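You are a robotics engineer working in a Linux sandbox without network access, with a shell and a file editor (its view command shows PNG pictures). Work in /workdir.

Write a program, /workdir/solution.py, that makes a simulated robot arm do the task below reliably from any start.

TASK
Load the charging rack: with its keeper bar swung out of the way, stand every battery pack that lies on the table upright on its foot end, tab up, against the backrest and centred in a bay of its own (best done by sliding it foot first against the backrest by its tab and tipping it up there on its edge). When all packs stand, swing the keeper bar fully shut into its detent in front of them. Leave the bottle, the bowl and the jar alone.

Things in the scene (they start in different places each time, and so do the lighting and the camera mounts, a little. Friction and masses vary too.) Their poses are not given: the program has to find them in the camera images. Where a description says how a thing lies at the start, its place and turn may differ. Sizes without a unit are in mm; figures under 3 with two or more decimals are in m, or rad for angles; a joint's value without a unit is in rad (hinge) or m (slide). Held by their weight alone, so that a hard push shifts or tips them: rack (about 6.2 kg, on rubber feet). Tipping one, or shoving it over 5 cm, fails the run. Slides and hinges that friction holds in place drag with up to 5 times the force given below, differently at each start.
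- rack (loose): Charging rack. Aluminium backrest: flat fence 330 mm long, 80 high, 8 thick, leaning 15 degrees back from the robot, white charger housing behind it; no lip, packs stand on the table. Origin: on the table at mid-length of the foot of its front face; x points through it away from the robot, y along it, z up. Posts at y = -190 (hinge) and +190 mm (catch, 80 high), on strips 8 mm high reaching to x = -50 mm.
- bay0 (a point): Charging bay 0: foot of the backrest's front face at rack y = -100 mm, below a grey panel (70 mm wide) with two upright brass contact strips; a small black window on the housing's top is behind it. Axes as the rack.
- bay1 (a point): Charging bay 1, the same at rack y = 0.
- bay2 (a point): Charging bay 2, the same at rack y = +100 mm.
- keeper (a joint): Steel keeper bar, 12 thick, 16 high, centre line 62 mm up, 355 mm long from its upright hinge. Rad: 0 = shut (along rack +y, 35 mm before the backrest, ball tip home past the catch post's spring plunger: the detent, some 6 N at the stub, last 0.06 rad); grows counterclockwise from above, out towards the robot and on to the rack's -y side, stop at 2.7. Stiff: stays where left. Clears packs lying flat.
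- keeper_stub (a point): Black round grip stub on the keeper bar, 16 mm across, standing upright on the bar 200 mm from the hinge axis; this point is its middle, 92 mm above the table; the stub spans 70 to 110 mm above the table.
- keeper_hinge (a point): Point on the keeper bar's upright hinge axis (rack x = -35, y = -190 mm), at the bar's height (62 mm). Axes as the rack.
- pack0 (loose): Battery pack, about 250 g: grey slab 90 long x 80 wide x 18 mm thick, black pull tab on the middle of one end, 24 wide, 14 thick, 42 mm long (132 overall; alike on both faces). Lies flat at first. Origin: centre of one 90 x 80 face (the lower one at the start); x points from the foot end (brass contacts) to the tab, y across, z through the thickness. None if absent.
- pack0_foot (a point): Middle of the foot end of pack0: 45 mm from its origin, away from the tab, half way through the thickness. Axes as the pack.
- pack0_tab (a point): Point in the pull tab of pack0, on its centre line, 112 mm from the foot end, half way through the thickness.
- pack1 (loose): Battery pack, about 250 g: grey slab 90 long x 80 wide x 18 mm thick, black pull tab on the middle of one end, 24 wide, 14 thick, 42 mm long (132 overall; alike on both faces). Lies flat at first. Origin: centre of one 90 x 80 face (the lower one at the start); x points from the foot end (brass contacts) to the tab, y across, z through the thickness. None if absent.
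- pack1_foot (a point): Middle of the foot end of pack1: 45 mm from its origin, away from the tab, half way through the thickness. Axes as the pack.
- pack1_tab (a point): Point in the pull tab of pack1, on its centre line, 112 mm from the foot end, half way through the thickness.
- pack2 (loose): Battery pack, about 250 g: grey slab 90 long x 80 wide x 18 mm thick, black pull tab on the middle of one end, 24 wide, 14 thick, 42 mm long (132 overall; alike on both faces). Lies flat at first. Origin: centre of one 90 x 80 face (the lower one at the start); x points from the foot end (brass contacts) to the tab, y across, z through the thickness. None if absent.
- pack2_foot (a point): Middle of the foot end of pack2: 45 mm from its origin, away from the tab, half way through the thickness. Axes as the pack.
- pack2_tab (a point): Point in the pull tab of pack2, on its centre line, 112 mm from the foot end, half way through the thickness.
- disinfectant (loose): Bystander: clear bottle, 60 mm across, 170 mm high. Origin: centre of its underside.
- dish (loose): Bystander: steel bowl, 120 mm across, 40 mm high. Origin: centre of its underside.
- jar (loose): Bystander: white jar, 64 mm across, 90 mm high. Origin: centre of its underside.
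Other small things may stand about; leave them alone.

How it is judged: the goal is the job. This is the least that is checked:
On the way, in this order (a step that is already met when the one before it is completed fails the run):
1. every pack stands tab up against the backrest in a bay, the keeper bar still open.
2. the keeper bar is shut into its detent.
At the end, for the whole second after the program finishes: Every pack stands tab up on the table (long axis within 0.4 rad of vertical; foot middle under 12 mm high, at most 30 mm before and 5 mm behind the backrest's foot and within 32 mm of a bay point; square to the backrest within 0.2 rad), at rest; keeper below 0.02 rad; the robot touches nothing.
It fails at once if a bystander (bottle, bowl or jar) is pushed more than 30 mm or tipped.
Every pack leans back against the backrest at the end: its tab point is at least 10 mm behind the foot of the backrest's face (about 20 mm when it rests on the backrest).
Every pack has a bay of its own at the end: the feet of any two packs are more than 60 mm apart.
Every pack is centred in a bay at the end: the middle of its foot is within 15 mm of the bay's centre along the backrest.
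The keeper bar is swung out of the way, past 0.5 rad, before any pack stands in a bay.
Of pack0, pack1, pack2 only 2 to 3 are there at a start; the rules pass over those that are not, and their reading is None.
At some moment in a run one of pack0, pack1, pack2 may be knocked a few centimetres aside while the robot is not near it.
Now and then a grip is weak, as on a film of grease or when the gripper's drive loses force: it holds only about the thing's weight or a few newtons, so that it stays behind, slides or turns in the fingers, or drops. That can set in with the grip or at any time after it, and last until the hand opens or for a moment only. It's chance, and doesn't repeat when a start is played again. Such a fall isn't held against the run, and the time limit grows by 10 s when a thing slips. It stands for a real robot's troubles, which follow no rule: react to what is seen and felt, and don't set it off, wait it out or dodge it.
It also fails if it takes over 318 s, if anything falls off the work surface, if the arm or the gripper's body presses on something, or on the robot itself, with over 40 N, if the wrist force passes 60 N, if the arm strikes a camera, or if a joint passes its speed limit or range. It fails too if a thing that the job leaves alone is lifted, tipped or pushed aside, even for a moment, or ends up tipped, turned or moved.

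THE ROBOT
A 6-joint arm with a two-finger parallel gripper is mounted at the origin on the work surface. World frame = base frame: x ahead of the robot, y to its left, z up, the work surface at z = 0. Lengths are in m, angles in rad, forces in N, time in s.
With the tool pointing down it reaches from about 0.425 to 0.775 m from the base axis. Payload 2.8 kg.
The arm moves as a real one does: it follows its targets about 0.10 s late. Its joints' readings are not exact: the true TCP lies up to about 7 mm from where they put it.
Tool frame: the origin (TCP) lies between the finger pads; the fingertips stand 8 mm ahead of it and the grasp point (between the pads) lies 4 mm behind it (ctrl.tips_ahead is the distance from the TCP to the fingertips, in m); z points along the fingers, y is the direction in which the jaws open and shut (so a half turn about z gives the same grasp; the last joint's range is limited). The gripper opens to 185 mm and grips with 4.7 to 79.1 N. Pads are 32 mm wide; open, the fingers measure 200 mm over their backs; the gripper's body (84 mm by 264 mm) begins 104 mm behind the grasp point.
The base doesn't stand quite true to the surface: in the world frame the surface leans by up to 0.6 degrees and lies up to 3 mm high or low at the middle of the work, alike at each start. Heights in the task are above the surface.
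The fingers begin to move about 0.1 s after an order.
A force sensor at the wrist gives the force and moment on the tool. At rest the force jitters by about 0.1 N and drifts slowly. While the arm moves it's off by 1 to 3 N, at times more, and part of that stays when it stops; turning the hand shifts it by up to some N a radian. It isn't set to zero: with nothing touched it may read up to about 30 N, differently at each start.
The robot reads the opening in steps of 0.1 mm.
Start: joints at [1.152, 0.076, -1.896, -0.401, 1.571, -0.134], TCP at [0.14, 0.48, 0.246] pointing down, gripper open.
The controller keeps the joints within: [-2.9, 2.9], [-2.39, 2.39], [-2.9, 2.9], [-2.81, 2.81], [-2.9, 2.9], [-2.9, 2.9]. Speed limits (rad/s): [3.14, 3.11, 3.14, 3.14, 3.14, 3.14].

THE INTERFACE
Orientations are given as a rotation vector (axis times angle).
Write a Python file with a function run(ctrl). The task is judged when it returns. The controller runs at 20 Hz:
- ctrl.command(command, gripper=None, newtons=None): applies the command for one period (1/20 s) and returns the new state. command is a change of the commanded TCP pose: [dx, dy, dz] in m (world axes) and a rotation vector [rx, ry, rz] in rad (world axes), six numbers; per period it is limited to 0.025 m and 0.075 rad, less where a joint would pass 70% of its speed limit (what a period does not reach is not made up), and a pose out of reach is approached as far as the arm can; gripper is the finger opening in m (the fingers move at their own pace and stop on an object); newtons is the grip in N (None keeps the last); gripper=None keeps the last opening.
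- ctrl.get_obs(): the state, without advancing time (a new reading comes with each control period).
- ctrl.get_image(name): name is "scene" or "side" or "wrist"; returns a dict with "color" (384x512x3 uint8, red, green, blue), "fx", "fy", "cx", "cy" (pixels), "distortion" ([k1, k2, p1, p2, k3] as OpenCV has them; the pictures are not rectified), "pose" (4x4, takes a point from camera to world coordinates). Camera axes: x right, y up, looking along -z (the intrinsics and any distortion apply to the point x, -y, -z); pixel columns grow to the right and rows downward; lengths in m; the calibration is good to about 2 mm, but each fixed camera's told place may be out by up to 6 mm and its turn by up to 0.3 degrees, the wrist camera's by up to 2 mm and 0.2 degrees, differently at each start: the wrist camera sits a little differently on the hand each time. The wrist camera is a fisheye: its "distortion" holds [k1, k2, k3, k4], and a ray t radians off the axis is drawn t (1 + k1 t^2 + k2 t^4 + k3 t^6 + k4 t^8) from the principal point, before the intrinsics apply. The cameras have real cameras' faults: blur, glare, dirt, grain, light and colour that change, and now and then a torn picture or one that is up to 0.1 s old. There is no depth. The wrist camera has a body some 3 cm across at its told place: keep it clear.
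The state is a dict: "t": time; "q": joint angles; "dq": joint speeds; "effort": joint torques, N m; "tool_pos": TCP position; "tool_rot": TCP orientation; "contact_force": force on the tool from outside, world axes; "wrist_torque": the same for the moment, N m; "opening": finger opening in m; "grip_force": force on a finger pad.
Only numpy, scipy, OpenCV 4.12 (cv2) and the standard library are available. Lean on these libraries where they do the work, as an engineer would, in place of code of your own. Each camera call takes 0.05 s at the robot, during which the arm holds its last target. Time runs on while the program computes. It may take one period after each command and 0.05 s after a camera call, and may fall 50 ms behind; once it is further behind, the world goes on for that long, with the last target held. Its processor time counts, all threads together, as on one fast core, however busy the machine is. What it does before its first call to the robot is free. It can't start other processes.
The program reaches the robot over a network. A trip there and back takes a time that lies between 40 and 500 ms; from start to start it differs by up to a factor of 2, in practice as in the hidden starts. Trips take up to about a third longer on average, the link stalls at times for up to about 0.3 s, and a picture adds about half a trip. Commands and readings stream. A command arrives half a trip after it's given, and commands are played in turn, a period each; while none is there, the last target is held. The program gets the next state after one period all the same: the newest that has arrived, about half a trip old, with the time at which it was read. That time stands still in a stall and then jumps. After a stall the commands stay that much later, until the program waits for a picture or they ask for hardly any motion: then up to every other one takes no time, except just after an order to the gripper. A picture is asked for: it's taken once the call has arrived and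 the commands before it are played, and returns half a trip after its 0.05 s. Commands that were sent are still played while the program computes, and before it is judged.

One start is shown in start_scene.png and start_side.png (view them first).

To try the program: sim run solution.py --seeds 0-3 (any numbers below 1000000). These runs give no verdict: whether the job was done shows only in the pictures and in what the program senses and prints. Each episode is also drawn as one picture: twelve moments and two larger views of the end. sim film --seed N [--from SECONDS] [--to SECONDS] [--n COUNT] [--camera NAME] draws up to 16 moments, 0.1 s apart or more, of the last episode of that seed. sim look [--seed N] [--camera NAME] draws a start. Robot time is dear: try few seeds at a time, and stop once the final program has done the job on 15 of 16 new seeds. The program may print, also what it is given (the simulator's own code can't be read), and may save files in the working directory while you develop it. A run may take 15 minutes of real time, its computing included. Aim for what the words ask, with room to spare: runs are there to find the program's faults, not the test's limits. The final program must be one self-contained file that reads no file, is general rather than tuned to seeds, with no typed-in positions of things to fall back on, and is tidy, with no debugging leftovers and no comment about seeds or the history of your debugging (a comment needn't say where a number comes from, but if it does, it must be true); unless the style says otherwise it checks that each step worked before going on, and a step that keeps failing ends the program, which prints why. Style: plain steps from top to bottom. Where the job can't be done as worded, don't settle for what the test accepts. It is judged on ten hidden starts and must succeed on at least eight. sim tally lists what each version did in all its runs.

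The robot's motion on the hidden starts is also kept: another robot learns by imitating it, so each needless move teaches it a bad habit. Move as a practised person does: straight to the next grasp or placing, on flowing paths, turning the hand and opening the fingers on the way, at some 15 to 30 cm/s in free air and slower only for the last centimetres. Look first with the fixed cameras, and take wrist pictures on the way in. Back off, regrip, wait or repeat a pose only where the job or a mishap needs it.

View /workdir/start_scene.png

View /workdir/start_side.png

```bash
cd /workdir; ls -la; sim --help; nproc; python3 -c "import cv2,scipy,numpy;print(cv2.__version__,scipy.__version__,numpy.__version__)"; pip list 2>/dev/null
```

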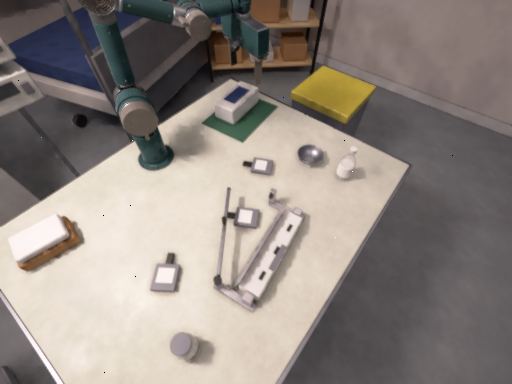

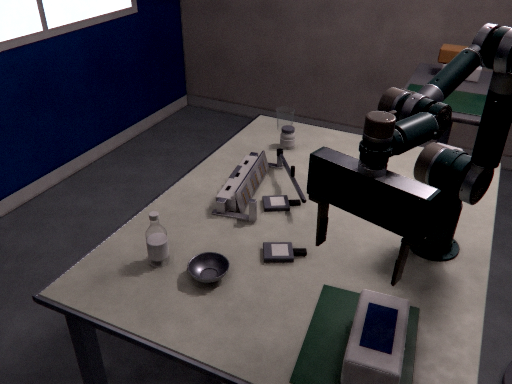

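```text
total 492
drwxr-xr-x  3 agent agent   4096 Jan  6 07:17 .
drwxr-xr-x 23 root  root    4096 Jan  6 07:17 ..
drwxr-xr-x  2 agent agent   4096 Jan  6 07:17 pics
-rw-r--r--  1 agent agent 204323 Jan  1  1970 start_scene.png
-rw-r--r--  1 agent agent 285678 Jan  1  1970 start_side.png
usage: sim [-h] {run,look,film,tally} ...

positional arguments:
  {run,look,film,tally}

options:
  -h, --help            show this help message and exit
4
4.12.0 1.16.1 2.3.5
```

```bash
cd /workdir; sim run --help; sim look --help; sim film --help; sim tally --help; ls pics; for s in 0 1 2 3 4 5; do sim look --seed $s; done; ls pics
```

```text
usage: sim run [-h] [--seeds SEEDS] [--film] program

positional arguments:
  program

options:
  -h, --help     show this help message and exit
  --seeds SEEDS
  --film
usage: sim look [-h] [--seed SEED] [--camera CAMERA]

options:
  -h, --help       show this help message and exit
  --seed SEED
  --camera CAMERA
usage: sim film [-h] [--seed SEED] [--from START] [--to STOP] [--n N]
                [--camera CAMERA]

options:
  -h, --help       show this help message and exit
  --seed SEED
  --from START
  --to STOP
  --n N
  --camera CAMERA
usage: sim tally [-h] [program]

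positional arguments:
  program

options:
  -h, --help  show this help message and exit
picture: /workdir/pics/look_1.png
picture: /workdir/pics/look_2.png
picture: /workdir/pics/look_3.png
picture: /workdir/pics/look_4.png
picture: /workdir/pics/look_5.png
picture: /workdir/pics/look_6.png
look_1.png
look_2.png
look_3.png
look_4.png
look_5.png
look_6.png
```

```bash
cd /workdir; python3 -c "
import cv2,numpy as np
I=[cv2.imread(f'pics/look_{i}.png') for i in range(1,7)]
print([i.shape for i in I])
cv2.imwrite('m.png',np.vstack([np.hstack(I[:3]),np.hstack(I[3:])]))"
```

View /workdir/m.png

```text
[(384, 512, 3), (384, 512, 3), (384, 512, 3), (384, 512, 3), (384, 512, 3), (384, 512, 3)]
```

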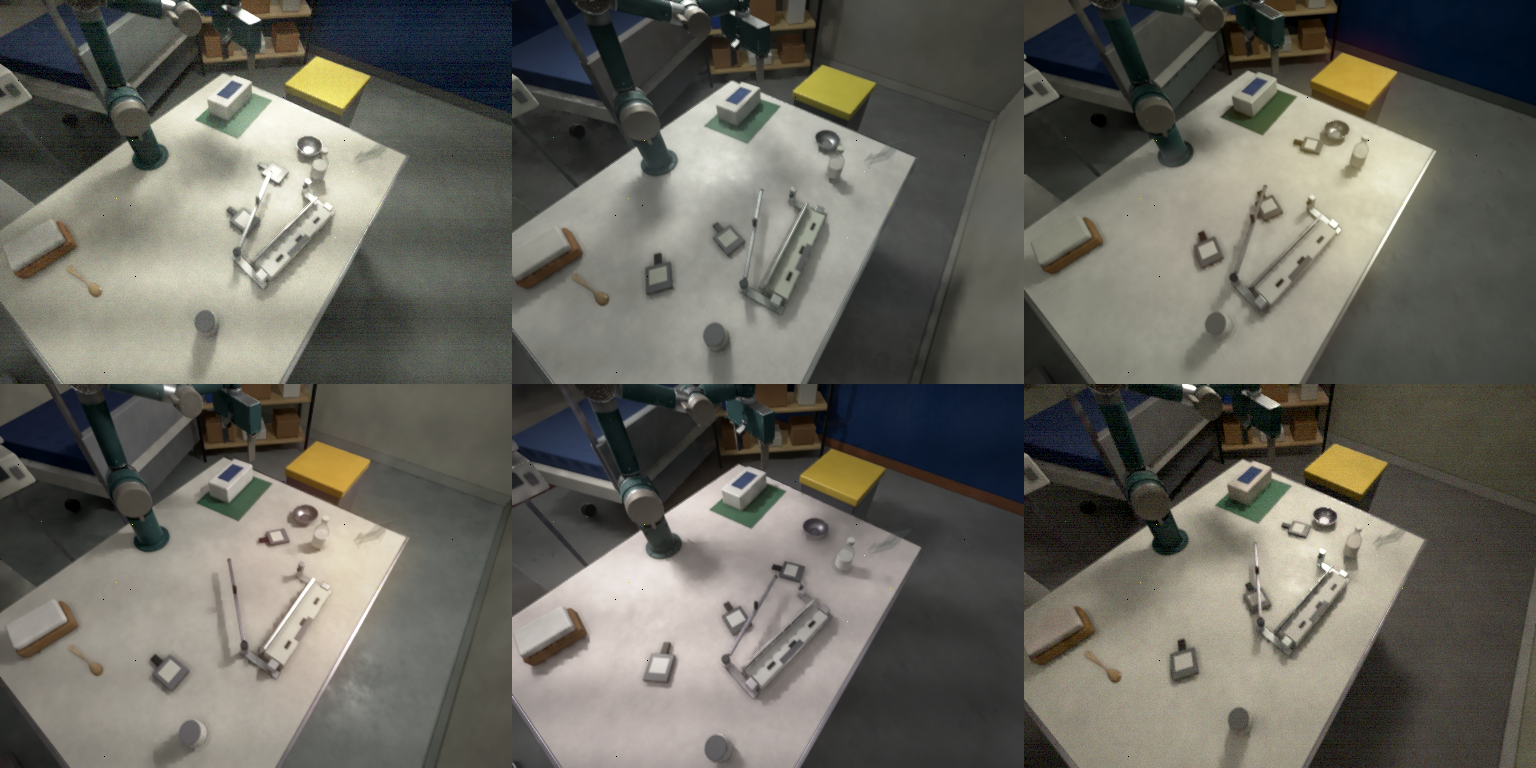

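```bash
mkdir -p /workdir/dev /workdir/data; cd /workdir; cat > dev/probe1.py <<'E'
import numpy as np, pickle, time, os
from scipy.spatial.transform import Rotation as R
def run(ctrl):
    np.set_printoptions(precision=4,suppress=True)
    o=ctrl.get_obs(); print(o, ctrl.tips_ahead, [a for a in dir(ctrl) if not a.startswith('_')])
    D=[];L=[]
    def shot(n):
        t0=ctrl.get_obs()['t']; im=ctrl.get_image(n); o=ctrl.get_obs(); D.append((n,im,o)); print(n,t0,o['t'])
    for n in ('scene','side','wrist','scene','side'): shot(n)
    for n,im,o in D[:3]: print(n,{k:v for k,v in im.items() if k!='color'})
    p=np.array(o['tool_pos']); r=R.from_rotvec(o['tool_rot'])
    print(r.as_matrix())
    def go(p1,r1,T,g=None):
        nonlocal p,r
        N=int(T*20); p0=p.copy(); r0=r; dv=(r1*r0.inv()).as_rotvec()
        for i in range(1,N+1):
            s=i/N; s=s*s*(3-2*s)
            pn=p0+(np.array(p1)-p0)*s; rn=R.from_rotvec(dv*s)*r0
            o=ctrl.command(np.r_[pn-p,(rn*r.inv()).as_rotvec()],gripper=g); p=pn;r=rn; L.append((p.copy(),r.as_rotvec(),o))
        for i in range(8): o=ctrl.command(np.zeros(6)); L.append((p.copy(),r.as_rotvec(),o))
        print(p,o['tool_pos'],o['q'],o['contact_force'])
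    r0=r
    print('yaw',np.arctan2(*r.as_matrix()[1::-1,0]))
    m=r.as_matrix(); y=np.arctan2(m[1,0],m[0,0])
    def down(a): return R.from_euler('z',a)*R.from_euler('x',np.pi)
    base=np.round((y-1.28)/np.pi)*np.pi
    go([0.42,0.25,0.25],down(base+0.5),2.5,0.06)
    shot('wrist')
    go([0.5,0.0,0.22],down(base),1.8)
    for n in ('wrist','scene','side'): shot(n)
    go([0.6,0.0,0.17],down(base),1.0)
    shot('wrist')
    pickle.dump((D,L),open('/workdir/data/p1_%d.pkl'%len(os.listdir('/workdir/data')),'wb'))
E
sim run dev/probe1.py --seeds 0-1
```

```text
seed 0: ran (10.14 s)
  peaks (forces smoothed over 0.04 s; joint_speed as a share of its limit): {'wrist_N': 0.94, 'joint_speed': 0.15}
  printed:
    {'t': 0.0, 'q': array([ 1.152 ,  0.0767, -1.8964, -0.4005,  1.5708, -0.134 ]), 'dq': array([ 0.0007, -0.0003, -0.0005, -0.001 , -0.0008,  0.0004]), 'effort': array([ -0.0727, -27.3963,  23.8495,  -5.4523,  -0.013 ,   0.01  ]), 'tool_pos': array([0.1403, 0.4794, 0.2457]), 'tool_rot': array([ 2.5135,  1.8832, -0.0026]), 'contact_force': array([  6.9237,  13.2956, -22.2693]), 'wrist_torque': array([ 0.3333, -0.4164, -0.1437]), 'grip_force': 0.0, 'opening': 0.184576} 0.008 ['MotionError', 'command', 'get_image', 'get_obs', 'tips_ahead']
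    scene 0.0 0.1583
    side 0.1583 0.4083
    wrist 0.4083 0.6333
    scene 0.6333 0.8583
    side 0.8583 1.075
    scene {'fx': 263.6088888888889, 'fy': 263.6088888888889, 'cx': 255.5, 'cy': 191.5, 'distortion': array([-0.0091,  0.0116,  0.    ,  0.    ,  0.    ]), 'pose': array([[ 0.8054, -0.4863,  0.3389,  0.8614],
           [ 0.5927,  0.6655, -0.4537, -0.363 ],
           [-0.0049,  0.5663,  0.8242,  0.8998],
           [ 0.    ,  0.    ,  0.    ,  1.    ]])}
    side {'fx': 481.12, 'fy': 481.12, 'cx': 261.82, 'cy': 194.22, 'distortion': array([0.0317, 0.    , 0.    , 0.    , 0.    ]), 'pose': array([[-0.9043,  0.2413, -0.3522, -0.0213],
           [-0.4264, -0.4687,  0.7736,  1.3012],
           [ 0.0216,  0.8498,  0.5267,  0.9074],
           [ 0.    ,  0.    ,  0.    ,  1.    ]])}
    wrist {'fx': 335.44000000000005, 'fy': 335.20000000000005, 'cx': 255.5, 'cy': 191.5, 'distortion': array([-0.012,  0.   ,  0.   ,  0.   ]), 'pose': array([[ 0.9595,  0.2747,  0.0619,  0.1757],
           [-0.2816,  0.9356,  0.213 ,  0.5441],
           [ 0.0006, -0.2218,  0.9751,  0.4479],
           [ 0.    ,  0.    ,  0.    ,  1.    ]])}
    [[ 0.281   0.9597 -0.0004]
     [ 0.9597 -0.281  -0.0009]
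     [-0.0009 -0.0001 -1.    ]]
    yaw 1.2860008071860067
    [0.42 0.25 0.25] [0.42   0.2501 0.2503] [ 0.4     0.0411 -1.9197 -0.3909  1.5708 -0.1001] [ 12.4538   9.6615 -22.2847]
    wrist 3.9917 4.25
    [0.5  0.   0.22] [0.4998 0.     0.2202] [-0.134   0.1091 -1.964  -0.503   1.5708 -0.1339] [ 14.1484   5.6216 -22.4618]
    wrist 6.4583 6.7
    scene 6.7 6.925
    side 6.925 7.125
    [0.6  0.   0.17] [ 0.6    -0.0002  0.1696] [-0.1119  0.4319 -1.7221 -0.5831  1.5708 -0.1118] [ 14.1856   5.526  -22.1832]
    wrist 8.5417 8.7833
seed 1: ran (9.73 s)
  peaks (forces smoothed over 0.04 s; joint_speed as a share of its limit): {'wrist_N': 0.98, 'joint_speed': 0.16}
  printed:
    {'t': 0.0, 'q': array([ 1.152 ,  0.0767, -1.8965, -0.4005,  1.5708, -0.134 ]), 'dq': array([ 0.0001,  0.0001, -0.0004, -0.0007,  0.0008,  0.0011]), 'effort': array([ -0.0672, -27.4293,  23.862 ,  -5.4485,   0.0149,   0.0234]), 'tool_pos': array([0.1403, 0.4794, 0.2457]), 'tool_rot': array([ 2.5135,  1.8831, -0.0026]), 'contact_force': array([  1.9767, -12.6835,  -5.7427]), 'wrist_torque': array([-0.1321,  0.0499, -0.1379]), 'grip_force': 0.0, 'opening': 0.184576} 0.008 ['MotionError', 'command', 'get_image', 'get_obs', 'tips_ahead']
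    scene 0.0 0.1333
    side 0.1333 0.3333
    wrist 0.3333 0.525
    scene 0.525 0.7083
    side 0.7083 0.8917
    scene {'fx': 263.6088888888889, 'fy': 263.6088888888889, 'cx': 255.5, 'cy': 191.5, 'distortion': array([-0.0091,  0.0116,  0.    ,  0.    ,  0.    ]), 'pose': array([[ 0.8173, -0.4609,  0.3458,  0.8644],
           [ 0.5762,  0.6545, -0.4895, -0.3868],
           [-0.0007,  0.5993,  0.8005,  0.8631],
           [ 0.    ,  0.    ,  0.    ,  1.    ]])}
    side {'fx': 481.12, 'fy': 481.12, 'cx': 261.82, 'cy': 194.22, 'distortion': array([0.0317, 0.    , 0.    , 0.    , 0.    ]), 'pose': array([[-0.9147,  0.2042, -0.3489, -0.0221],
           [-0.404 , -0.4897,  0.7726,  1.3159],
           [-0.0131,  0.8476,  0.5304,  0.9229],
           [ 0.    ,  0.    ,  0.    ,  1.    ]])}
    wrist {'fx': 335.44000000000005, 'fy': 335.20000000000005, 'cx': 255.5, 'cy': 191.5, 'distortion': array([-0.012,  0.   ,  0.   ,  0.   ]), 'pose': array([[ 0.9595,  0.2746,  0.0621,  0.1757],
           [-0.2816,  0.9355,  0.2135,  0.5441],
           [ 0.0005, -0.2223,  0.975 ,  0.4476],
           [ 0.    ,  0.    ,  0.    ,  1.    ]])}
    [[ 0.281   0.9597 -0.0004]
     [ 0.9597 -0.281  -0.0009]
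     [-0.001  -0.0001 -1.    ]]
    yaw 1.2860023779419318
    [0.42 0.25 0.25] [0.42   0.2501 0.2503] [ 0.4     0.041  -1.9196 -0.3909  1.5708 -0.1   ] [ -2.1871 -13.2878  -6.1086]
    wrist 3.7917 4.0
    [0.5  0.   0.22] [0.4999 0.     0.2203] [-0.134   0.1091 -1.964  -0.503   1.5708 -0.1339] [ -5.4548 -12.3829  -5.7455]
    wrist 6.2167 6.425
    scene 6.425 6.6083
    side 6.6083 6.8
    [0.6  0.   0.17] [ 0.6    -0.0001  0.1695] [-0.1118  0.432  -1.7221 -0.5831  1.5708 -0.1117] [ -5.0117 -12.346   -5.586 ]
    wrist 8.2 8.3917
seed 0 drawn, picture: /workdir/pics/film_2_0.png
seed 1 drawn, picture: /workdir/pics/film_2_1.png
2 run
```

```bash
cd /workdir; python3 -c "
import cv2,numpy as np,pickle
from scipy.spatial.transform import Rotation as R
np.set_printoptions(precision=4,suppress=True)
rows=[]
for k in (0,1):
  D,L=pickle.load(open(f'data/p1_{k}.pkl','rb'))
  W=[d for d in D if d[0]=='wrist']
  for n,im,o in W:
    T=np.eye(4);T[:3,:3]=R.from_rotvec(o['tool_rot']).as_matrix();T[:3,3]=o['tool_pos']
    if k==0: print(np.linalg.inv(T)@im['pose'], im.keys())
  rows+=[np.hstack([W[0][1]['color'],W[1][1]['color']]),np.hstack([W[2][1]['color'],W[3][1]['color']])]
cv2.imwrite('m.png',np.hstack([np.vstack(rows[:2]),np.vstack(rows[2:])])[...,::-1])
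"
```

View /workdir/m.png

View /workdir/pics/film_2_0.png

```text
[[-0.0006  0.9752  0.2214  0.0714]
 [ 1.      0.0008 -0.0005  0.0158]
 [-0.0006  0.2214 -0.9752 -0.2015]
 [ 0.      0.      0.      1.    ]] dict_keys(['color', 'fx', 'fy', 'cx', 'cy', 'distortion', 'pose'])
[[-0.0006  0.9753  0.2209  0.0715]
 [ 1.      0.0008 -0.0005  0.0158]
 [-0.0007  0.2209 -0.9753 -0.2017]
 [ 0.      0.      0.      1.    ]] dict_keys(['color', 'fx', 'fy', 'cx', 'cy', 'distortion', 'pose'])
[[-0.0007  0.9753  0.221   0.0715]
 [ 1.      0.0008 -0.0005  0.0158]
 [-0.0007  0.221  -0.9753 -0.2017]
 [ 0.      0.      0.      1.    ]] dict_keys(['color', 'fx', 'fy', 'cx', 'cy', 'distortion', 'pose'])
[[-0.0007  0.9753  0.2209  0.0715]
 [ 1.      0.0008 -0.0005  0.0159]
 [-0.0007  0.2209 -0.9753 -0.2018]
 [ 0.      0.      0.      1.    ]] dict_keys(['color', 'fx', 'fy', 'cx', 'cy', 'distortion', 'pose'])
```

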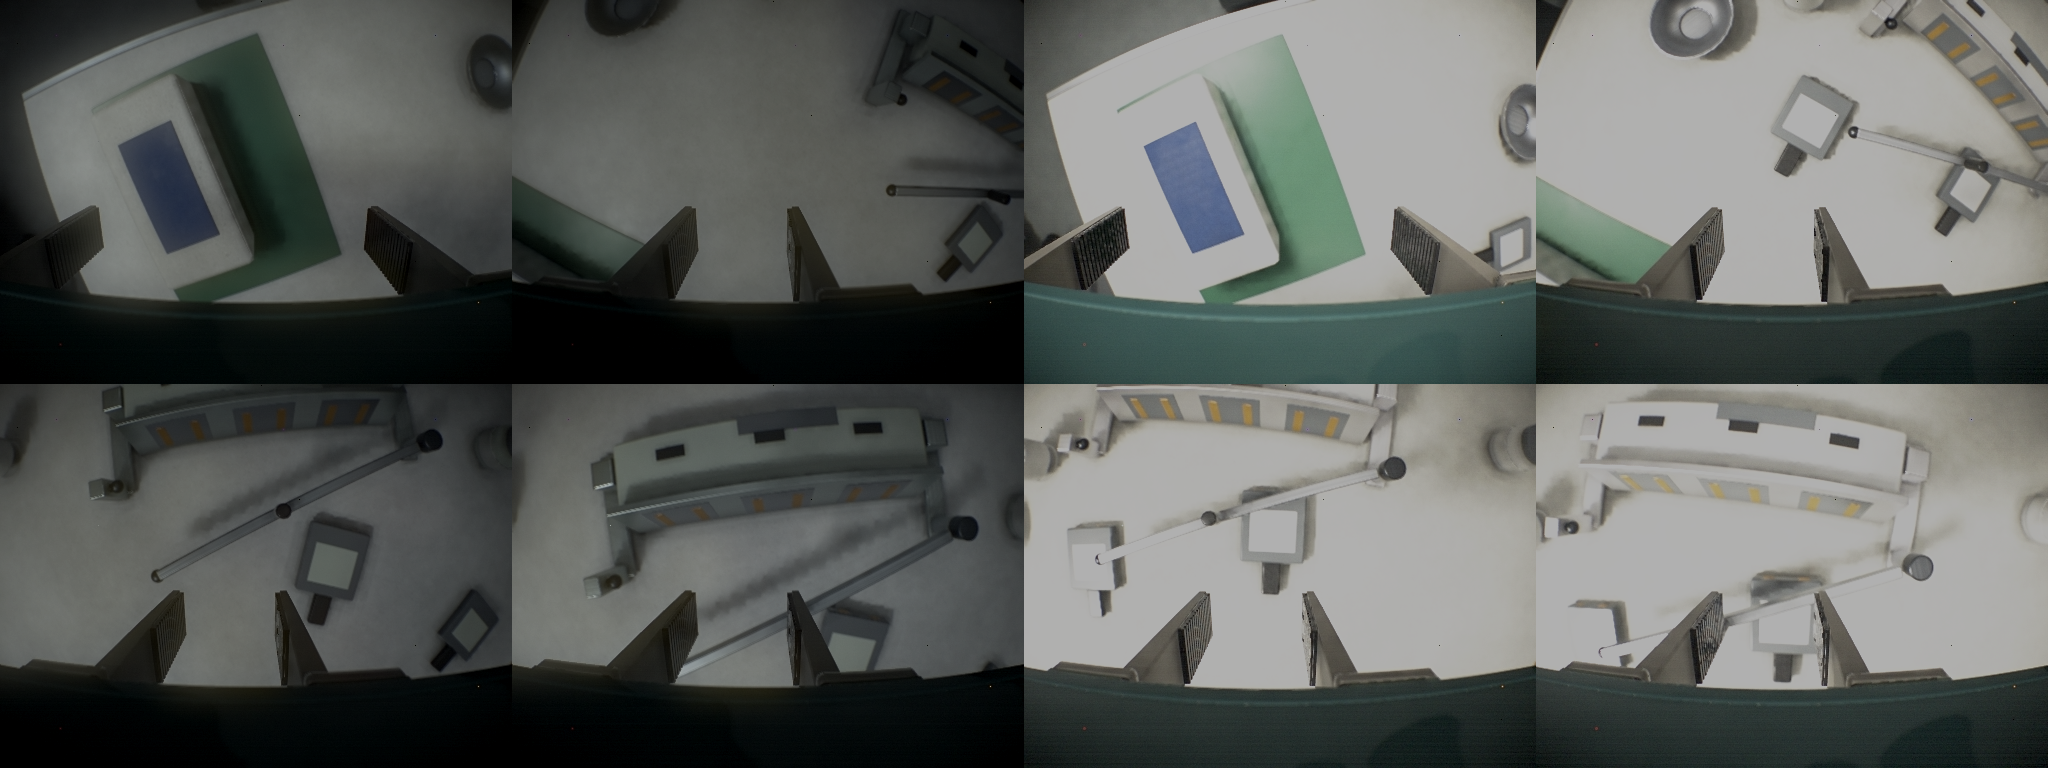

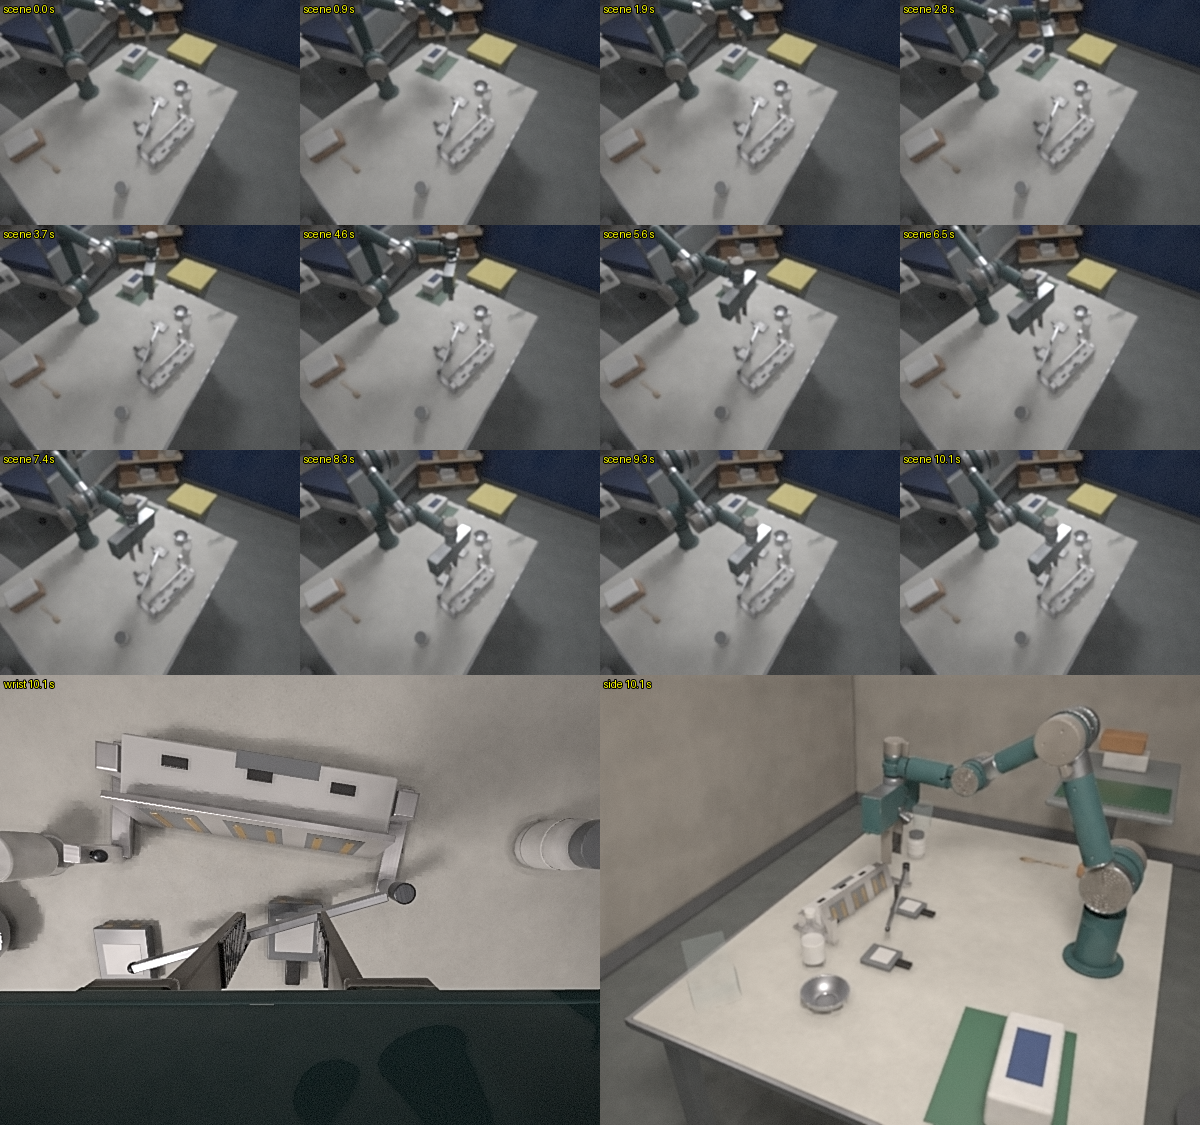

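```bash
cd /workdir; cat > dev/probe2.py <<'E'
import numpy as np, pickle, zlib
def run(ctrl):
    D=[(n,ctrl.get_image(n),ctrl.get_obs()) for n in ('scene','side','scene','side')]
    h='%08x'%zlib.crc32(D[0][1]['color'].tobytes())
    pickle.dump(D,open('/workdir/data/f_%s.pkl'%h,'wb')); print('ID',h,D[-1][2]['t'])
E
sim run dev/probe2.py --seeds 0-29 > dev/p2.log; grep -E "^seed.*ran|ID" dev/p2.log | paste - - | tee dev/p2.map | awk '{gsub(":","",$2); system("mv data/f_"$7".pkl data/fix_"$2".pkl"); print}'
```

```text
seed 0 ran (2.21 s) ID 534fa6db 0.8583
seed 1 ran (2.05 s) ID f3f1b000 0.7083
seed 2 ran (2.51 s) ID 7bb2ccab 1.125
seed 3 ran (2.07 s) ID 8379d3a4 0.725
seed 4 ran (2.47 s) ID 80f0b960 1.0833
seed 5 ran (2.26 s) ID d0c3d160 0.8833
seed 6 ran (2.18 s) ID 82b893dd 0.825
seed 7 ran (2.24 s) ID 80386bc4 0.8917
seed 8 ran (2.23 s) ID daa6b7c0 0.875
seed 9 ran (2.18 s) ID 0ea1947b 0.8333
seed 10 ran (2.49 s) ID b5591524 1.1167
seed 11 ran (2.02 s) ID 83821a93 0.6667
seed 12 ran (2.09 s) ID 043da84e 0.75
seed 13 ran (2.02 s) ID 28659391 0.6917
seed 14 ran (2.15 s) ID 00b5b35f 0.7917
seed 15 ran (2.37 s) ID a74e08de 0.9917
seed 16 ran (2.35 s) ID 37232d25 0.9833
seed 17 ran (2.03 s) ID 4e272df3 0.6917
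seed 18 ran (2.16 s) ID 02c42690 0.8
seed 19 ran (2.17 s) ID 4bfbcb06 0.825
seed 20 ran (2.02 s) ID 11ac61e0 0.6833
seed 21 ran (2.5 s) ID 95026be5 1.125
seed 22 ran (2.39 s) ID 5a6c347d 1.0
seed 23 ran (2.07 s) ID a8a05525 0.7167
seed 24 ran (2.12 s) ID f20ac0a1 0.75
seed 25 ran (2.15 s) ID 63d33466 0.7833
seed 26 ran (2.38 s) ID a98aa2f0 1.0083
seed 27 ran (2.46 s) ID 6637b62a 1.0833
seed 28 ran (2.42 s) ID 4d1cdd3b 1.0333
seed 29 ran (2.07 s) ID 27d2b078 0.725
```

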